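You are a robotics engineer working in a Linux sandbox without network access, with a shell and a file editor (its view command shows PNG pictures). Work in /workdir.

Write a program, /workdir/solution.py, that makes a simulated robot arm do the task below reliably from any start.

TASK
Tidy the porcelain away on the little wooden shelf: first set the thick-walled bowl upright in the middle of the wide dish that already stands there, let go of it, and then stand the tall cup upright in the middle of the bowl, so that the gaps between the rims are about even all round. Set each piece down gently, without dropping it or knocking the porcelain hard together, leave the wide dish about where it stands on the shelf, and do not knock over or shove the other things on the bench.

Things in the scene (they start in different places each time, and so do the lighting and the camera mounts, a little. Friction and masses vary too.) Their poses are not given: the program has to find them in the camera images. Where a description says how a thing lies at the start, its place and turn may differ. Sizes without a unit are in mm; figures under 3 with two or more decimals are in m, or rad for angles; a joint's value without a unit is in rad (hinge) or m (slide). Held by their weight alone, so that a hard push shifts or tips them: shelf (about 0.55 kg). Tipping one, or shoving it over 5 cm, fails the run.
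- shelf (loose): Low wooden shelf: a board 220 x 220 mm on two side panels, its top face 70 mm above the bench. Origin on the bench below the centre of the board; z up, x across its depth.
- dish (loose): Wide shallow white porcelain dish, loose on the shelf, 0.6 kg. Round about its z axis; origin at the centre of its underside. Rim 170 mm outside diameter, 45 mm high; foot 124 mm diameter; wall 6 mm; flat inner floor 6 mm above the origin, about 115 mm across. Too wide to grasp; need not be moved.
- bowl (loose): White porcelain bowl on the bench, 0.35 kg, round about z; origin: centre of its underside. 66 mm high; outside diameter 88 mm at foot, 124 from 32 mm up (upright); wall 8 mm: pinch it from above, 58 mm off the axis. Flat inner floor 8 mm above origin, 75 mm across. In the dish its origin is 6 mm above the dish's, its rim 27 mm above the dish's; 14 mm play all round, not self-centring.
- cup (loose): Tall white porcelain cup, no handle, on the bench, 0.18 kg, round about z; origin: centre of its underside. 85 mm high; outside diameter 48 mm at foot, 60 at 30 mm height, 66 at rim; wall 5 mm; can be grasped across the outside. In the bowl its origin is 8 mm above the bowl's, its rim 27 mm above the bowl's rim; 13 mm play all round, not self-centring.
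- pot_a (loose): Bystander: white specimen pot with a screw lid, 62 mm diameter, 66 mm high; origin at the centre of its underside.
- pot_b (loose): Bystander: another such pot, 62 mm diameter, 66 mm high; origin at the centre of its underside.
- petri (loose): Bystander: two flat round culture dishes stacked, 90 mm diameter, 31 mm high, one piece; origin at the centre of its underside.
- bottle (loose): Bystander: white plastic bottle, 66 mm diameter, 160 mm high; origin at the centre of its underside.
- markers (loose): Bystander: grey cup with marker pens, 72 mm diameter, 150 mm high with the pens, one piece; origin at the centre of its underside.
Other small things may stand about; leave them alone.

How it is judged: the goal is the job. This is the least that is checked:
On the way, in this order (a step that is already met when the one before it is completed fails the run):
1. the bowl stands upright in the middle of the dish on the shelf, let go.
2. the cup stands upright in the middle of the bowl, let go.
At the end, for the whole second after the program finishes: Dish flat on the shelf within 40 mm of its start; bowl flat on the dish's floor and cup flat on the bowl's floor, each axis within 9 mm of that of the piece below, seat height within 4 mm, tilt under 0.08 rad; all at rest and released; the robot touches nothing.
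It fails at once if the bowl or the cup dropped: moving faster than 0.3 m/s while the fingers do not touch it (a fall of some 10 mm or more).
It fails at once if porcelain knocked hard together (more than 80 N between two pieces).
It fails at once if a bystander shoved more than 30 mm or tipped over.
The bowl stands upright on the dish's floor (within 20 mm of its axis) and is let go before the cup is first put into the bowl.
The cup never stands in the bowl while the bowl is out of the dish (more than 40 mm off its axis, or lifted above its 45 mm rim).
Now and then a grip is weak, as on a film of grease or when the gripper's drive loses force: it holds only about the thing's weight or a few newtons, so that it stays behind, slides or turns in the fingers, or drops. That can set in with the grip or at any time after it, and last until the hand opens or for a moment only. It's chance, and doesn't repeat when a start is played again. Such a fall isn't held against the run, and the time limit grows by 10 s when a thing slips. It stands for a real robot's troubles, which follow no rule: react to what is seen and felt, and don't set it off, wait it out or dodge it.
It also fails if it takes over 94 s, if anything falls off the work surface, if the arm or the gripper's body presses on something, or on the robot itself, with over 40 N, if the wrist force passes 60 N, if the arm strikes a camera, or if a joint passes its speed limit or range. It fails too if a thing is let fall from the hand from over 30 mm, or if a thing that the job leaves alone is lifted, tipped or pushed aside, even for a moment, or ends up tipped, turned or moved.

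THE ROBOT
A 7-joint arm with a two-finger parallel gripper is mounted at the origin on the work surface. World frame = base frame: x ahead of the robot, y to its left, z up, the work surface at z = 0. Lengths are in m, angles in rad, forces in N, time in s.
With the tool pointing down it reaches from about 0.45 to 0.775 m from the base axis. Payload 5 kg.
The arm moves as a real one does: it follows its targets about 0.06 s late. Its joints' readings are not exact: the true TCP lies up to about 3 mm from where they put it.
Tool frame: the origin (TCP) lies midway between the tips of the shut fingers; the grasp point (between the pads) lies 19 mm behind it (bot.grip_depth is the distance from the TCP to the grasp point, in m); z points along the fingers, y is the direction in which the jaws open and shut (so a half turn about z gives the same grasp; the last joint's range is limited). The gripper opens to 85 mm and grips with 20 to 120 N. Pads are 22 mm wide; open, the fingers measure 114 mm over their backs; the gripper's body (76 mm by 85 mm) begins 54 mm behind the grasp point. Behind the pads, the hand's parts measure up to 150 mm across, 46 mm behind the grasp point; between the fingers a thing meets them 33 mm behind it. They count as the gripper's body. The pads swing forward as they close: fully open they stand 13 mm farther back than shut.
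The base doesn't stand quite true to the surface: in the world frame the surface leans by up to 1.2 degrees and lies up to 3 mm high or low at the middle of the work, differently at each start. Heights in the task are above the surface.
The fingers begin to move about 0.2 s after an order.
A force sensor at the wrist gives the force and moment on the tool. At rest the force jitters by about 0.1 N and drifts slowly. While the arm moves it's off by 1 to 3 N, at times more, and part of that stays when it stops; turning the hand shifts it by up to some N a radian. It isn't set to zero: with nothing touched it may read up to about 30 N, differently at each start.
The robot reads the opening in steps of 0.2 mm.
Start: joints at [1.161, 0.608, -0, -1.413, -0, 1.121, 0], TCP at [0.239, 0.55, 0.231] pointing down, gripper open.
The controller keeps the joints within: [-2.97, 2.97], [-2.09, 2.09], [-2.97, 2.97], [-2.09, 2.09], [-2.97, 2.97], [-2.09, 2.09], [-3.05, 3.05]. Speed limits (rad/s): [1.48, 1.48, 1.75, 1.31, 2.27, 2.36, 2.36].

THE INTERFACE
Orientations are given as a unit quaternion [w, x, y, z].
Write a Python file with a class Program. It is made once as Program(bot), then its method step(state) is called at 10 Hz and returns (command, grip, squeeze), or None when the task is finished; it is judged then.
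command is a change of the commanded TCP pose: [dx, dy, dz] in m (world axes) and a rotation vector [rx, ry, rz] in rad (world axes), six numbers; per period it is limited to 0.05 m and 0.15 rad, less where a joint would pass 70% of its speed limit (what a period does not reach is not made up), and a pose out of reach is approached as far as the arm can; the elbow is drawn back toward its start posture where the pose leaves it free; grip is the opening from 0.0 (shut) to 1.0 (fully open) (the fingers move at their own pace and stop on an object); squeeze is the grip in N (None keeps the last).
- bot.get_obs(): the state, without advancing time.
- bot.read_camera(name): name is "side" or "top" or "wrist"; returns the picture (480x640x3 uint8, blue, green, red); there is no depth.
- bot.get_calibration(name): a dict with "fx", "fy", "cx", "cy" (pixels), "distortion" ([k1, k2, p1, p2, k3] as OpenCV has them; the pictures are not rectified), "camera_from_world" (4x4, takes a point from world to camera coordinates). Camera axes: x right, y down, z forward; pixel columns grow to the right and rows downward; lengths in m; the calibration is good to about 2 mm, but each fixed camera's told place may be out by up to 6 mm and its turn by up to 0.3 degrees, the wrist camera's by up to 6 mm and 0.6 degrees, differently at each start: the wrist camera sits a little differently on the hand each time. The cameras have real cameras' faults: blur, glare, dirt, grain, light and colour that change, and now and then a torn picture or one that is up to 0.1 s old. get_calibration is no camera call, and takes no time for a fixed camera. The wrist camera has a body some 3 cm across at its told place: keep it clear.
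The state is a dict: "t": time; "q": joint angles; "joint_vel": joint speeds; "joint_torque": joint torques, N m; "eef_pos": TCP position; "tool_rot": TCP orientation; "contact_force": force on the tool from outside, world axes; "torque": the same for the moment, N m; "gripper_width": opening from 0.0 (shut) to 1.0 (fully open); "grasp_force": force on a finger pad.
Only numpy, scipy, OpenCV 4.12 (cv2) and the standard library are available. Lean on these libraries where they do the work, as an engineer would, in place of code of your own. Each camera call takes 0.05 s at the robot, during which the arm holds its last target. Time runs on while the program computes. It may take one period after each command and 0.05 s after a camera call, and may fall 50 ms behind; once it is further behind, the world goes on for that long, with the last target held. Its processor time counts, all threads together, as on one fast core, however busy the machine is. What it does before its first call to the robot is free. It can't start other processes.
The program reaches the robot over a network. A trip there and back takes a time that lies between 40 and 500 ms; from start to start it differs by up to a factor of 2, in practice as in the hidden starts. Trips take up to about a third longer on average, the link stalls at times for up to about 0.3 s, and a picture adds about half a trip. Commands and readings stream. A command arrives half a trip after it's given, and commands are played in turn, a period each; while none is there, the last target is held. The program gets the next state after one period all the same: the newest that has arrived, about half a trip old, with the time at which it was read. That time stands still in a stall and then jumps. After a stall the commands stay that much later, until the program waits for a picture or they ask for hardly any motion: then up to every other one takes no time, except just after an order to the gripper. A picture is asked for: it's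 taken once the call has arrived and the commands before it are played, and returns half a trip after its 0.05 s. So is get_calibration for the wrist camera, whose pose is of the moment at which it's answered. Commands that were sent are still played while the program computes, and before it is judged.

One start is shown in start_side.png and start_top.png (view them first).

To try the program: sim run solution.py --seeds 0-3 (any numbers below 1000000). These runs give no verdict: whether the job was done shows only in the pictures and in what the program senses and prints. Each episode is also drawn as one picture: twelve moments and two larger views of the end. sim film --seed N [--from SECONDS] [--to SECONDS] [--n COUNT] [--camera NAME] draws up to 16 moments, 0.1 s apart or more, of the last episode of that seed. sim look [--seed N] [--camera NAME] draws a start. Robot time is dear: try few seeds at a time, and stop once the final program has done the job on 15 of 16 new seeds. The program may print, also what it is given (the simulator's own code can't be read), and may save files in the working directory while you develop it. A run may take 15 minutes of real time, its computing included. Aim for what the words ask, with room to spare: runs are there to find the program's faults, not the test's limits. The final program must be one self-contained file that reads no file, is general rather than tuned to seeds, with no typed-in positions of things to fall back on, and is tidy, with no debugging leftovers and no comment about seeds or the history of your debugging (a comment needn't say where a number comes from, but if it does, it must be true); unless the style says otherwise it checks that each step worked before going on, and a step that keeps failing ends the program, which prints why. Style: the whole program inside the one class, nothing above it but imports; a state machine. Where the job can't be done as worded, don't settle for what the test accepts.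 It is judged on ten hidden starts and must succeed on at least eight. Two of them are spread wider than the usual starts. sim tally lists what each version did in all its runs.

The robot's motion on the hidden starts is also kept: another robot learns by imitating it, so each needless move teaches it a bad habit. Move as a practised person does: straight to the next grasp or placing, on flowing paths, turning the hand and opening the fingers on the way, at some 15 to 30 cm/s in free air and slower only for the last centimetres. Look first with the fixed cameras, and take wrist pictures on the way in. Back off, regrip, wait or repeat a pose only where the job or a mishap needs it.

View /workdir/start_side.png

View /workdir/start_top.png

```bash
cd /workdir; ls -la; sim --help; sim run --help; sim look --help; sim film --help; nproc; python3 -c "import cv2,scipy,numpy,sys;print(sys.version,cv2.__version__,scipy.__version__,numpy.__version__)"
```

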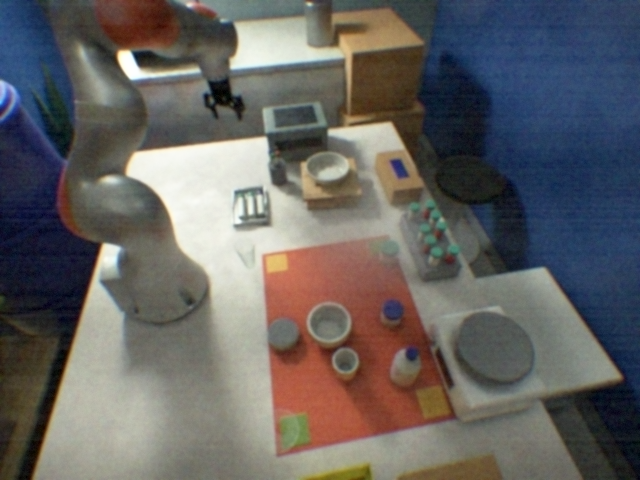

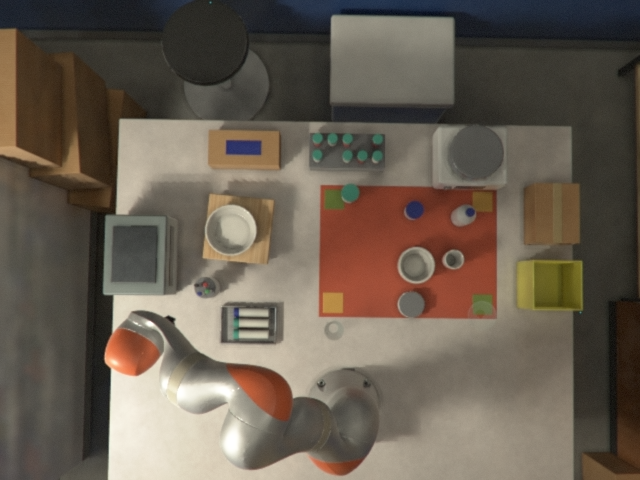

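```text
total 780
drwxr-xr-x  3 agent agent   4096 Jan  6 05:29 .
drwxr-xr-x 23 root  root    4096 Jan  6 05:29 ..
drwxr-xr-x  2 agent agent   4096 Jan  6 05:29 pics
-rw-r--r--  1 agent agent 411439 Jan  1  1970 start_side.png
-rw-r--r--  1 agent agent 372272 Jan  1  1970 start_top.png
usage: sim [-h] {run,look,film,tally} ...

positional arguments:
  {run,look,film,tally}

options:
  -h, --help            show this help message and exit
usage: sim run [-h] [--seeds SEEDS] [--film] program

positional arguments:
  program

options:
  -h, --help     show this help message and exit
  --seeds SEEDS
  --film
usage: sim look [-h] [--seed SEED] [--camera CAMERA]

options:
  -h, --help       show this help message and exit
  --seed SEED
  --camera CAMERA
usage: sim film [-h] [--seed SEED] [--from START] [--to STOP] [--n N]
                [--camera CAMERA]

options:
  -h, --help       show this help message and exit
  --seed SEED
  --from START
  --to STOP
  --n N
  --camera CAMERA
4
3.13.15 (main, Aug  5 2026, 12:25:43) [GCC 15.3.0] 4.12.0 1.16.1 2.3.5
```

```bash
cd /workdir; for s in 1 2; do sim look --seed $s; done; sim look --seed 1 --camera wrist; ls pics; sim tally
```

```text
picture: /workdir/pics/look_1.png
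picture: /workdir/pics/look_2.png
picture: /workdir/pics/look_3.png
look_1.png
look_2.png
look_3.png
no runs yet
```

View /workdir/pics/look_1.png

View /workdir/pics/look_2.png

View /workdir/pics/look_3.png

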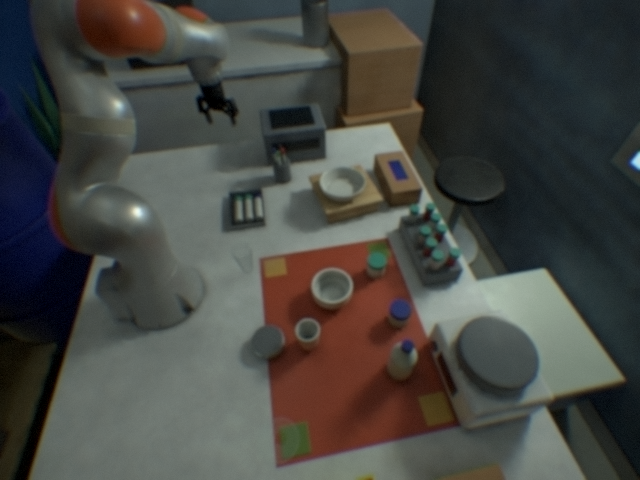

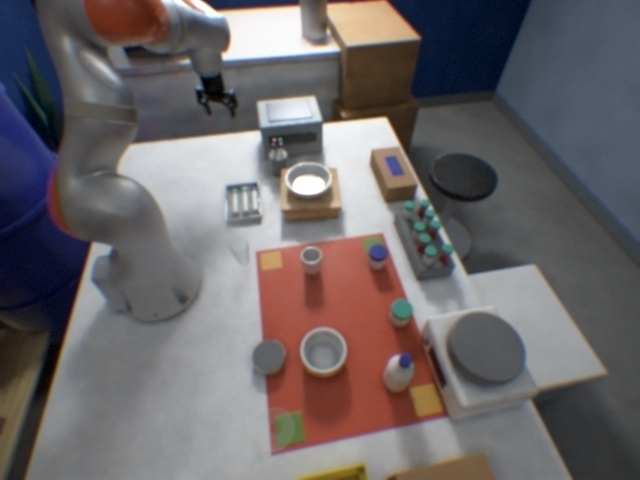

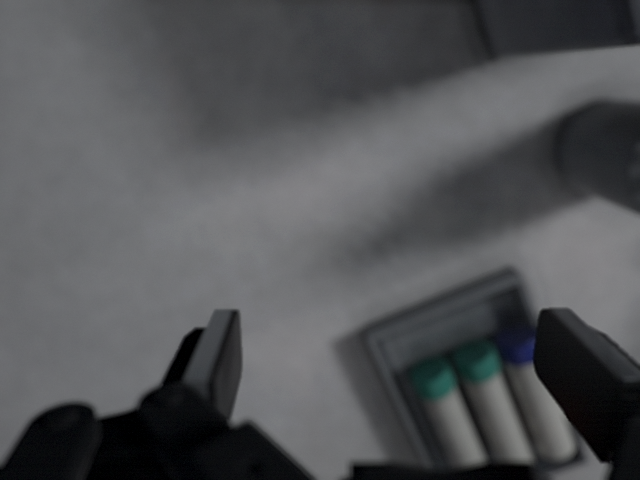

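```bash
cd /workdir; mkdir -p data; cat > probe.py <<'E'
import numpy as np, cv2, pickle, os, glob
class Program:
    def __init__(s,bot): s.bot=bot
    def step(s,st):
        b=s.bot; d={'st':st,'gd':b.grip_depth}
        for n in ('top','side','wrist'):
            d[n]=b.read_camera(n); d[n+'_c']=b.get_calibration(n); print(n,b.get_obs()['t'])
        k=len(glob.glob('/workdir/data/p*.pkl'))
        pickle.dump(d,open('/workdir/data/p%d_%d.pkl'%(k,os.getpid()),'wb'))
        if k==0: print(st,d['gd'],d['top_c'],d['side_c'],d['wrist_c'])
        return None
E
time sim run probe.py --seeds 0-11; ls data pics
```

```text
seed 0: ran (2.33 s)
  peaks (forces smoothed over 0.04 s; joint_speed as a share of its limit): {'wrist_N': 0.03, 'joint_speed': 0.0}
  printed:
    top 0.1917
    side 0.5083
    wrist 0.9583
seed 1: ran (2.21 s)
  peaks (forces smoothed over 0.04 s; joint_speed as a share of its limit): {'wrist_N': 0.02, 'joint_speed': 0.0}
  printed:
    top 0.1917
    side 0.4167
    wrist 0.8333
    {'t': 0.0, 'q': array([ 1.16100203e+00,  6.07805232e-01,  2.02092149e-06, -1.41320725e+00,
            3.13722050e-06,  1.12060513e+00, -4.55581041e-06]), 'joint_vel': array([-0.00127338, -0.00012613,  0.00160229,  0.00103157,  0.00063743,
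            0.00141347,  0.00064021]), 'joint_torque': array([-9.28963015e-01, -5.77682609e+01, -8.75605860e-01,  2.41329534e+01,
           -6.39230842e-01,  7.60979217e-03,  5.57819082e-02]), 'eef_pos': array([0.23904338, 0.55030592, 0.23131534]), 'tool_rot': array([ 5.17998523e-06,  8.36186646e-01,  5.48444978e-01, -1.15250126e-05]), 'contact_force': array([ 1.26080642, -8.59307095, -3.82591108]), 'torque': array([-0.08784382,  0.02415603, -0.10579819]), 'grasp_force': 0.0, 'gripper_width': 1.0000585480093676} 0.0187 {'fx': 608.8, 'fy': 608.8, 'cx': 334.7, 'cy': 249.9, 'distortion': array([-0.0148,  0.    ,  0.    ,  0.    ,  0.    ]), 'camera_from_world': array([[-2.02151808e-02, -9.99792265e-01, -2.60273144e-03,
             7.29571564e-02],
           [-9.98349562e-01,  2.03258381e-02, -5.37123155e-02,
             5.38059858e-01],
           [ 5.37540602e-02,  1.51263163e-03, -9.98553060e-01,
             2.10844657e+00],
           [ 0.00000000e+00,  0.00000000e+00,  0.00000000e+00,
             1.00000000e+00]])} {'fx': 348.1066666666666, 'fy': 348.1066666666666, 'cx': 328.3533333333333, 'cy': 240.67333333333332, 'distortion': array([0., 0., 0., 0., 0.]), 'camera_from_world': array([[ 0.98099601, -0.19088504, -0.03478116, -0.51780714],
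           [-0.16948771, -0.75578132, -0.6325097 ,  0.17689535],
           [ 0.09444969,  0.62638447, -0.77377113,  1.11355836],
           [ 0.        ,  0.        ,  0.        ,  1.        ]])} {'fx': 493.37, 'fy': 493.37, 'cx': 316.42, 'cy': 217.2, 'distortion': array([0., 0., 0., 0., 0.]), 'camera_from_world': array([[ 9.17635068e-01, -3.97423498e-01, -6.67995553e-04,
             2.43278762e-02],
           [-3.81180213e-01, -8.80603112e-01,  2.81495656e-01,
             5.38633295e-01],
           [-1.12461227e-01, -2.58055658e-01, -9.59562270e-01,
             5.46487091e-01],
           [ 0.00000000e+00,  0.00000000e+00,  0.00000000e+00,
             1.00000000e+00]])}
seed 2: ran (2.37 s)
  peaks (forces smoothed over 0.04 s; joint_speed as a share of its limit): {'wrist_N': 0.03, 'joint_speed': 0.0}
  printed:
    top 0.2667
    side 0.5333
    wrist 1.0
seed 3: ran (2.47 s)
  peaks (forces smoothed over 0.04 s; joint_speed as a share of its limit): {'wrist_N': 0.02, 'joint_speed': 0.0}
  printed:
    top 0.2417
    side 0.5417
    wrist 1.0833
seed 4: ran (2.23 s)
  peaks (forces smoothed over 0.04 s; joint_speed as a share of its limit): {'wrist_N': 0.03, 'joint_speed': 0.0}
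  printed:
    top 0.2
    side 0.4917
    wrist 0.8583
seed 5: ran (2.18 s)
  peaks (forces smoothed over 0.04 s; joint_speed as a share of its limit): {'wrist_N': 0.04, 'joint_speed': 0.0}
  printed:
    top 0.1167
    side 0.5
    wrist 0.825
seed 6: ran (2.19 s)
  peaks (forces smoothed over 0.04 s; joint_speed as a share of its limit): {'wrist_N': 0.02, 'joint_speed': 0.0}
  printed:
    top 0.175
    side 0.45
    wrist 0.825
seed 7: ran (2.13 s)
  peaks (forces smoothed over 0.04 s; joint_speed as a share of its limit): {'wrist_N': 0.03, 'joint_speed': 0.0}
  printed:
    top 0.2
    side 0.4083
    wrist 0.775
seed 8: ran (2.07 s)
  peaks (forces smoothed over 0.04 s; joint_speed as a share of its limit): {'wrist_N': 0.04, 'joint_speed': 0.0}
  printed:
    top 0.1833
    side 0.4167
    wrist 0.7167
seed 9: ran (2.23 s)
  peaks (forces smoothed over 0.04 s; joint_speed as a share of its limit): {'wrist_N': 0.03, 'joint_speed': 0.0}
  printed:
    top 0.2083
    side 0.475
    wrist 0.8583
seed 10: ran (2.07 s)
  peaks (forces smoothed over 0.04 s; joint_speed as a share of its limit): {'wrist_N': 0.03, 'joint_speed': 0.0}
  printed:
    top 0.1583
    side 0.375
    wrist 0.7167
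seed 11: ran (2.29 s)
  peaks (forces smoothed over 0.04 s; joint_speed as a share of its limit): {'wrist_N': 0.02, 'joint_speed': 0.0}
  printed:
    top 0.2
    side 0.5333
    wrist 0.9167
12 run
data:
p0_1078.pkl
p10_2446.pkl
p11_2450.pkl
p1_1077.pkl
p2_1076.pkl
p3_1080.pkl
p4_1740.pkl
p5_1737.pkl
p6_1746.pkl
p7_1743.pkl
p8_2406.pkl
p9_2443.pkl

pics:
look_1.png
look_2.png
look_3.png

real	0m12.319s
user	0m0.020s
sys	0m0.004s
```

```bash
cd /workdir; cat > v.py <<'E'
import pickle,glob,numpy as np,cv2
from scipy.spatial.transform import Rotation as R
np.set_printoptions(precision=4,suppress=True,linewidth=150)
D=[pickle.load(open(f,'rb')) for f in sorted(glob.glob('data/p*.pkl'))]
for d in D:
    st=d['st'];T=np.eye(4);T[:3,:3]=R.from_quat(st['tool_rot'],scalar_first=True).as_matrix();T[:3,3]=st['eef_pos']
    X=np.linalg.inv(T)@np.linalg.inv(d['wrist_c']['camera_from_world'])
    print(X[:3,3],R.from_matrix(X[:3,:3]).as_euler('ZYX',degrees=True),np.linalg.inv(d['top_c']['camera_from_world'])[:3,3],np.linalg.inv(d['side_c']['camera_from_world'])[:3,3],d['wrist_c']['fx'])
print(X)
ims=[cv2.resize(d['top'][130:350,150:550],None,fx=1.5,fy=1.5,interpolation=cv2.INTER_CUBIC) for d in D]
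cv2.imwrite('m_top.png',np.vstack([np.hstack(ims[i:i+3]) for i in range(0,12,3)]))
ims=[d['wrist'][::2,::2] for d in D]
cv2.imwrite('m_w.png',np.vstack([np.hstack(ims[i:i+4]) for i in range(0,12,4)]))
ims=[cv2.resize(d['side'][130:430,220:460],None,fx=1.6,fy=1.6,interpolation=cv2.INTER_CUBIC) for d in D]
cv2.imwrite('m_side.png',np.vstack([np.hstack(ims[i:i+4]) for i in range(0,12,4)]))
E
python3 v.py
```

View /workdir/m_top.png

View /workdir/m_side.png

View /workdir/m_w.png

```text
[ 0.0707 -0.0248 -0.1415] [ 89.938   -0.038  -16.3481] [0.4253 0.0588 2.1345] [ 0.4328 -0.6627  0.9555] 493.37
[ 0.0707 -0.0248 -0.1415] [ 89.9382  -0.0377 -16.3492] [0.4559 0.0305 2.1455] [ 0.4477 -0.6666  0.975 ] 493.37
[ 0.0707 -0.0248 -0.1415] [ 89.9378  -0.0382 -16.3467] [0.3803 0.0624 2.1393] [ 0.4165 -0.6737  0.9824] 493.37
[ 0.0707 -0.0248 -0.1415] [ 89.9391  -0.0384 -16.3481] [0.3939 0.0438 2.1368] [ 0.4098 -0.6732  0.9638] 493.37
[ 0.0707 -0.0248 -0.1415] [ 89.9369  -0.0377 -16.351 ] [0.4082 0.0224 2.114 ] [ 0.4177 -0.6885  0.9332] 493.37
[ 0.0707 -0.0248 -0.1415] [ 89.9371  -0.0374 -16.349 ] [0.372  0.0443 2.1336] [ 0.3784 -0.6596  0.93  ] 493.37
[ 0.0707 -0.0248 -0.1415] [ 89.9392  -0.0378 -16.3494] [0.4007 0.0318 2.1227] [ 0.4003 -0.6834  0.9452] 493.37
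[ 0.0707 -0.0248 -0.1415] [ 89.939   -0.0378 -16.3494] [0.4161 0.0509 2.1405] [ 0.444  -0.6874  0.9743] 493.37
[ 0.0707 -0.0248 -0.1415] [ 89.9373  -0.038  -16.3483] [0.3669 0.0127 2.1161] [ 0.39   -0.6978  0.9471] 493.37
[ 0.0707 -0.0248 -0.1415] [ 89.9376  -0.0388 -16.3486] [0.4574 0.0349 2.1296] [ 0.4311 -0.6808  0.9533] 493.37
[ 0.0707 -0.0248 -0.1415] [ 89.9362  -0.0382 -16.3488] [0.4367 0.0685 2.1289] [ 0.4388 -0.6748  0.9789] 493.37
[ 0.0707 -0.0248 -0.1415] [ 89.9397  -0.0382 -16.3506] [0.4291 0.0711 2.138 ] [ 0.4435 -0.6546  0.9669] 493.37
[[ 0.0011 -0.9596 -0.2815  0.0707]
 [ 1.      0.0012 -0.0003 -0.0248]
 [ 0.0007 -0.2815  0.9596 -0.1415]
 [ 0.      0.      0.      1.    ]]
```

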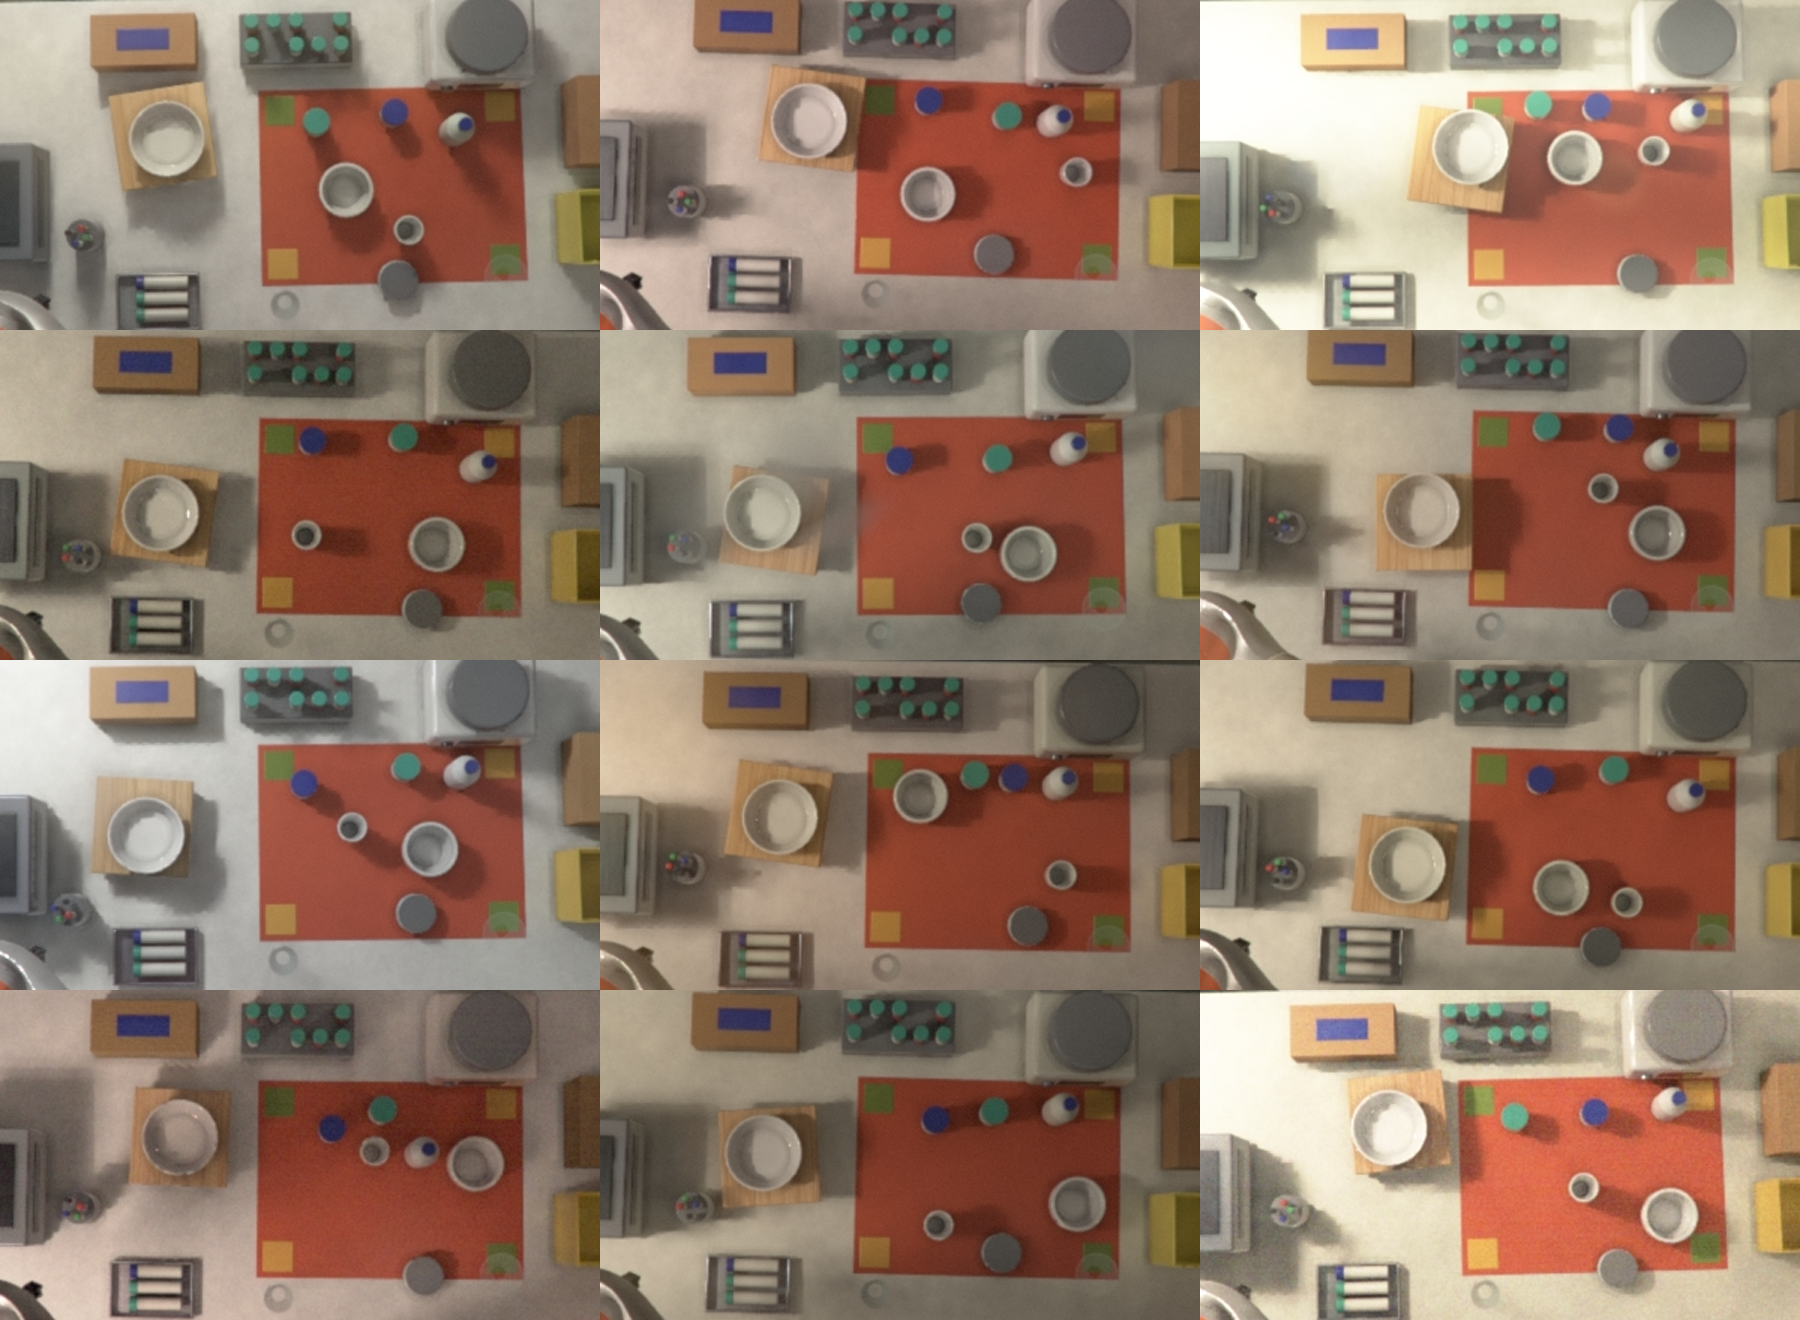

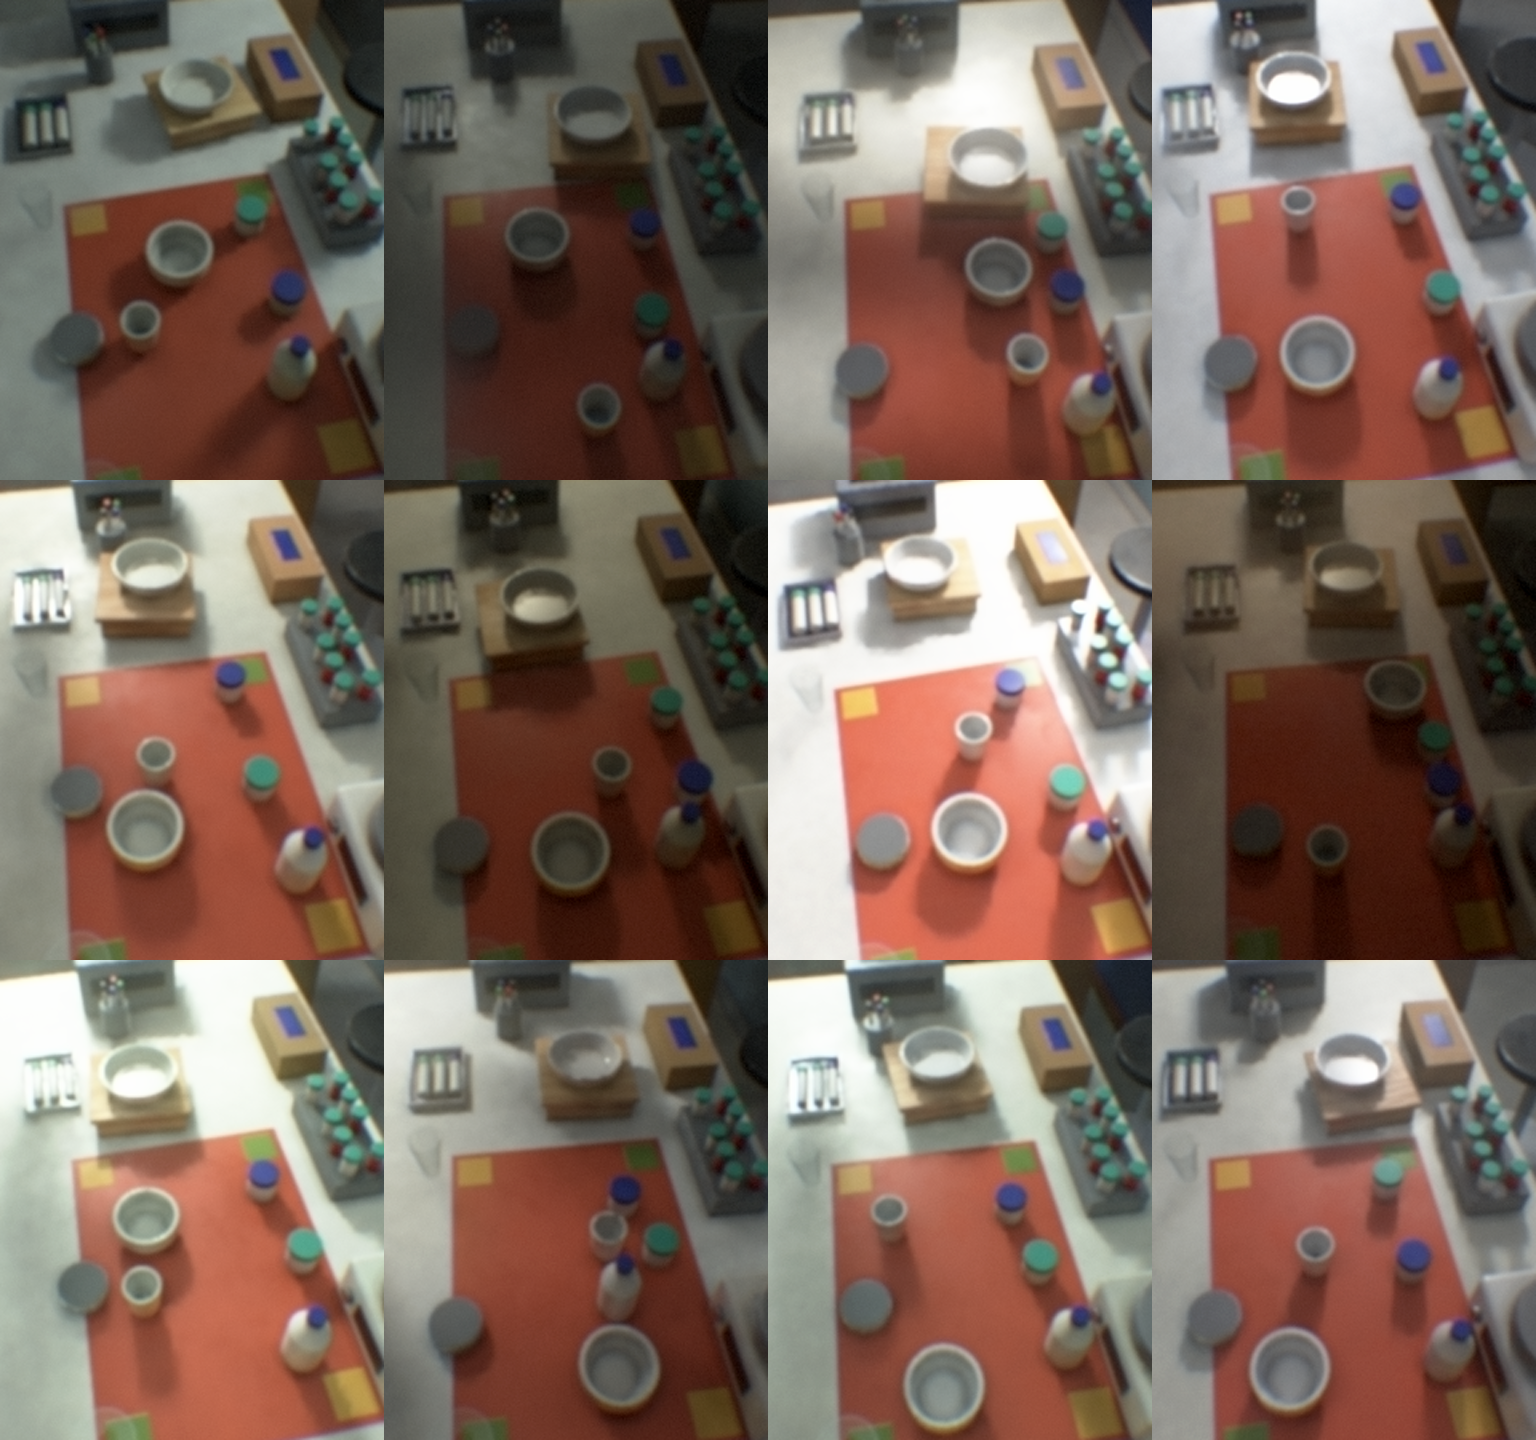

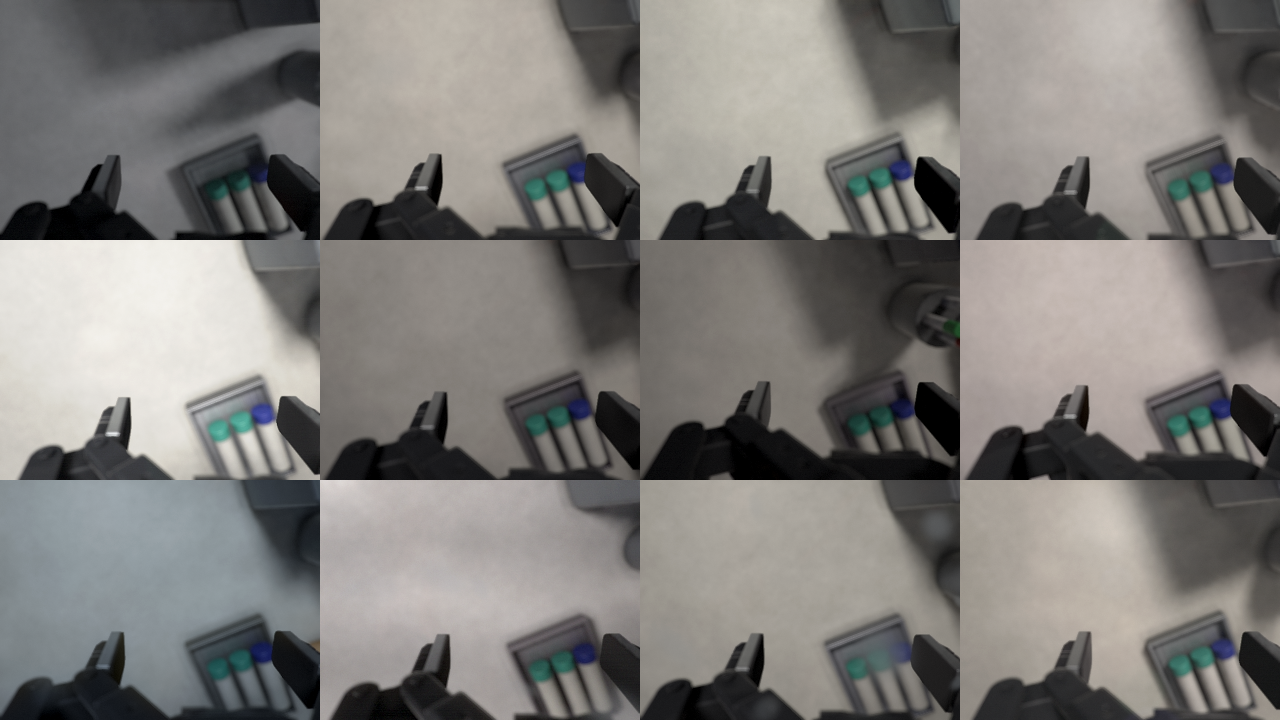

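```bash
cd /workdir; cat > det.py <<'E'
import pickle,glob,numpy as np,cv2,time
np.set_printoptions(precision=3,suppress=True,linewidth=170)
D=[pickle.load(open(f,'rb')) for f in sorted(glob.glob('data/p*.pkl'))]
CELL=.003
xs=np.arange(.15,1.0,CELL);ys=np.arange(-.75,.75,CELL)
GX,GY=np.meshgrid(xs,ys,indexing='ij')
def proj(c,P):
    T=c['camera_from_world'];p=P@T[:3,:3].T+T[:3,3];n=p[...,:2]/p[...,2:]
    k=c['distortion'];r2=(n**2).sum(-1,keepdims=True);n=n*(1+k[0]*r2+k[1]*r2**2)
    return (n*[c['fx'],c['fy']]+[c['cx'],c['cy']]).astype(np.float32)
def plan(im,c,z):
    return cv2.remap(im,proj(c,np.stack([GX,GY,GX*0+z],-1)),None,cv2.INTER_LINEAR,borderMode=cv2.BORDER_REPLICATE)
def ring(im,c,z,r,d):
    g=plan(np.log(cv2.GaussianBlur(im[...,:2].astype(np.float32).mean(2),(0,0),.6)+8),c,z)
    pad=40;G=cv2.copyMakeBorder(g,pad,pad,pad,pad,cv2.BORDER_REPLICATE);H,W=g.shape
    def sh(a,r):
        i,j=pad+round(r*np.cos(a)/CELL),pad+round(r*np.sin(a)/CELL);return G[i:i+H,j:j+W]
    s=0
    for a in np.arange(32)*np.pi/16:
        m=sh(a,r); i=np.clip((m-sh(a,r-d))/.12,-1,1);o=np.clip((m-sh(a,r+d))/.12,-1,1)
        s=s+i+o*.5+np.minimum(i,o)*.5
    return cv2.GaussianBlur(s/64,(0,0),.8)
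if __name__=='__main__':
  for d in D:
    for nm,z,r in (('dish',.115,.082),('bowl',.066,.058),('cup',.085,.0305)):
        o=[];t=time.time()
        for cam in('top','side'):
            s=ring(d[cam],d[cam+'_c'],z,r,.011)
            s[(np.hypot(GX,GY)<.33)|(np.hypot(GX,GY)>.9)]=0
            for k in range(2):
                i=np.unravel_index(s.argmax(),s.shape);o.append(np.array([GX[i],GY[i],s[i]]));s[np.hypot(GX-GX[i],GY-GY[i])<.03]=0
        print(nm,*o,np.hypot(*o[0][:2]).round(3),(o[0]-o[2])[:2]*1000,round(time.time()-t,2))
E
python3 det.py
```

```text
dish [0.636 0.306 0.419] [ 0.417 -0.669  0.217] [0.648 0.291 0.225] [ 0.825 -0.093  0.193] 0.706 [-12.  15.] 0.06
bowl [ 0.513 -0.093  0.562] [0.261 0.351 0.315] [ 0.519 -0.111  0.652] [0.87  0.198 0.32 ] 0.521 [-6. 18.] 0.05
cup [ 0.42  -0.228  0.84 ] [0.264 0.705 0.383] [ 0.426 -0.249  0.89 ] [ 0.834 -0.003  0.476] 0.478 [-6. 21.] 0.05
dish [0.645 0.201 0.418] [0.183 0.675 0.304] [0.642 0.219 0.407] [0.432 0.612 0.227] 0.676 [  3. -18.] 0.05
bowl [ 0.489 -0.072  0.537] [0.885 0.051 0.282] [ 0.489 -0.066  0.9  ] [ 0.876 -0.126  0.282] 0.494 [ 0. -6.] 0.05
cup [ 0.546 -0.405  0.811] [0.459 0.468 0.69 ] [ 0.546 -0.408  0.85 ] [0.831 0.06  0.466] 0.68 [0. 3.] 0.05
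dish [0.606 0.081 0.352] [0.195 0.66  0.319] [0.564 0.585 0.229] [ 0.831 -0.129  0.229] 0.611 [  42. -504.] 0.05
bowl [ 0.585 -0.156  0.53 ] [0.291 0.324 0.3  ] [ 0.594 -0.156  0.835] [0.873 0.213 0.304] 0.605 [-9.  0.] 0.05
cup [ 0.597 -0.333  0.826] [0.471 0.498 0.569] [ 0.606 -0.336  0.855] [ 0.837 -0.045  0.483] 0.684 [-9.  3.] 0.05
dish [0.534 0.306 0.435] [0.213 0.672 0.342] [0.531 0.312 0.56 ] [ 0.831 -0.129  0.217] 0.615 [ 3. -6.] 0.05
bowl [ 0.474 -0.315  0.595] [0.309 0.291 0.32 ] [ 0.471 -0.318  0.788] [ 0.819 -0.033  0.292] 0.569 [3. 3.] 0.05
cup [ 0.489 -0.021  0.823] [0.435 0.477 0.705] [ 0.486 -0.021  0.929] [ 0.84  -0.045  0.49 ] 0.489 [3. 0.] 0.05
dish [0.534 0.3   0.465] [0.201 0.681 0.311] [0.528 0.297 0.348] [ 0.609 -0.486  0.191] 0.612 [6. 3.] 0.05
bowl [ 0.441 -0.291  0.697] [0.303 0.294 0.277] [ 0.438 -0.297  0.765] [0.399 0.63  0.303] 0.528 [3. 6.] 0.05
cup [ 0.477 -0.174  0.794] [0.462 0.462 0.411] [ 0.471 -0.18   0.937] [ 0.891 -0.033  0.436] 0.508 [6. 6.] 0.05
dish [0.516 0.192 0.391] [0.21  0.666 0.295] [0.57  0.579 0.251] [0.519 0.195 0.237] 0.551 [ -54. -387.] 0.05
bowl [ 0.477 -0.342  0.627] [0.3   0.282 0.337] [ 0.48  -0.339  0.807] [ 0.876 -0.129  0.308] 0.587 [-3. -3.] 0.05
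cup [ 0.573 -0.216  0.848] [0.471 0.489 0.635] [ 0.576 -0.213  0.953] [0.831 0.057 0.492] 0.612 [-3. -3.] 0.05
dish [0.546 0.339 0.439] [ 0.687 -0.345  0.219] [0.546 0.345 0.314] [ 0.822 -0.129  0.21 ] 0.643 [ 0. -6.] 0.05
bowl [ 0.504 -0.297  0.567] [0.465 0.525 0.257] [ 0.507 -0.303  0.744] [ 0.873 -0.006  0.346] 0.585 [-3.  6.] 0.05
cup [ 0.555 -0.12   0.807] [ 0.873 -0.024  0.442] [ 0.555 -0.123  0.92 ] [0.837 0.    0.464] 0.568 [0. 3.] 0.05
dish [0.591 0.285 0.432] [0.195 0.669 0.34 ] [0.591 0.288 0.255] [0.558 0.588 0.211] 0.656 [ 0. -3.] 0.05
bowl [ 0.645 -0.033  0.592] [0.297 0.288 0.302] [ 0.648 -0.033  0.885] [0.57  0.357 0.32 ] 0.646 [-3.  0.] 0.05
cup [ 0.468 -0.351  0.844] [0.474 0.486 0.581] [ 0.474 -0.351  0.927] [ 0.834 -0.048  0.47 ] 0.585 [-6.  0.] 0.05
dish [0.477 0.219 0.456] [0.207 0.675 0.364] [0.471 0.228 0.395] [ 0.822 -0.135  0.192] 0.525 [ 6. -9.] 0.05
bowl [ 0.438 -0.123  0.585] [0.3   0.285 0.336] [ 0.432 -0.12   0.891] [ 0.813 -0.03   0.282] 0.455 [ 6. -3.] 0.05
cup [ 0.408 -0.27   0.787] [0.453 0.486 0.592] [ 0.402 -0.27   0.838] [ 0.891 -0.027  0.415] 0.489 [6. 0.] 0.05
dish [0.612 0.258 0.387] [0.171 0.669 0.29 ] [0.615 0.273 0.244] [ 0.687 -0.312  0.182] 0.664 [ -3. -15.] 0.05
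bowl [ 0.564 -0.411  0.638] [0.294 0.324 0.269] [ 0.567 -0.402  0.729] [ 0.816 -0.036  0.293] 0.698 [-3. -9.] 0.05
cup [ 0.588 -0.18   0.655] [0.276 0.576 0.435] [ 0.594 -0.171  0.86 ] [ 0.33  -0.495  0.376] 0.615 [-6. -9.] 0.05
dish [0.567 0.294 0.433] [0.189 0.663 0.315] [0.564 0.282 0.245] [0.828 0.183 0.203] 0.639 [ 3. 12.] 0.05
bowl [ 0.471 -0.417  0.69 ] [0.3   0.327 0.32 ] [ 0.471 -0.423  0.818] [ 0.876 -0.135  0.315] 0.629 [0. 6.] 0.05
cup [ 0.417 -0.099  0.79 ] [ 0.87  -0.081  0.439] [ 0.417 -0.105  0.939] [0.831 0.045 0.406] 0.429 [0. 6.] 0.05
dish [0.648 0.249 0.302] [0.198 0.657 0.293] [0.636 0.252 0.363] [ 0.819 -0.132  0.231] 0.694 [12. -3.] 0.05
bowl [ 0.435 -0.381  0.589] [ 0.732 -0.336  0.255] [ 0.426 -0.381  0.757] [0.861 0.207 0.333] 0.578 [9. 0.] 0.05
cup [ 0.504 -0.186  0.826] [0.465 0.474 0.542] [ 0.492 -0.186  0.905] [ 0.828 -0.048  0.504] 0.537 [12.  0.] 0.05
```

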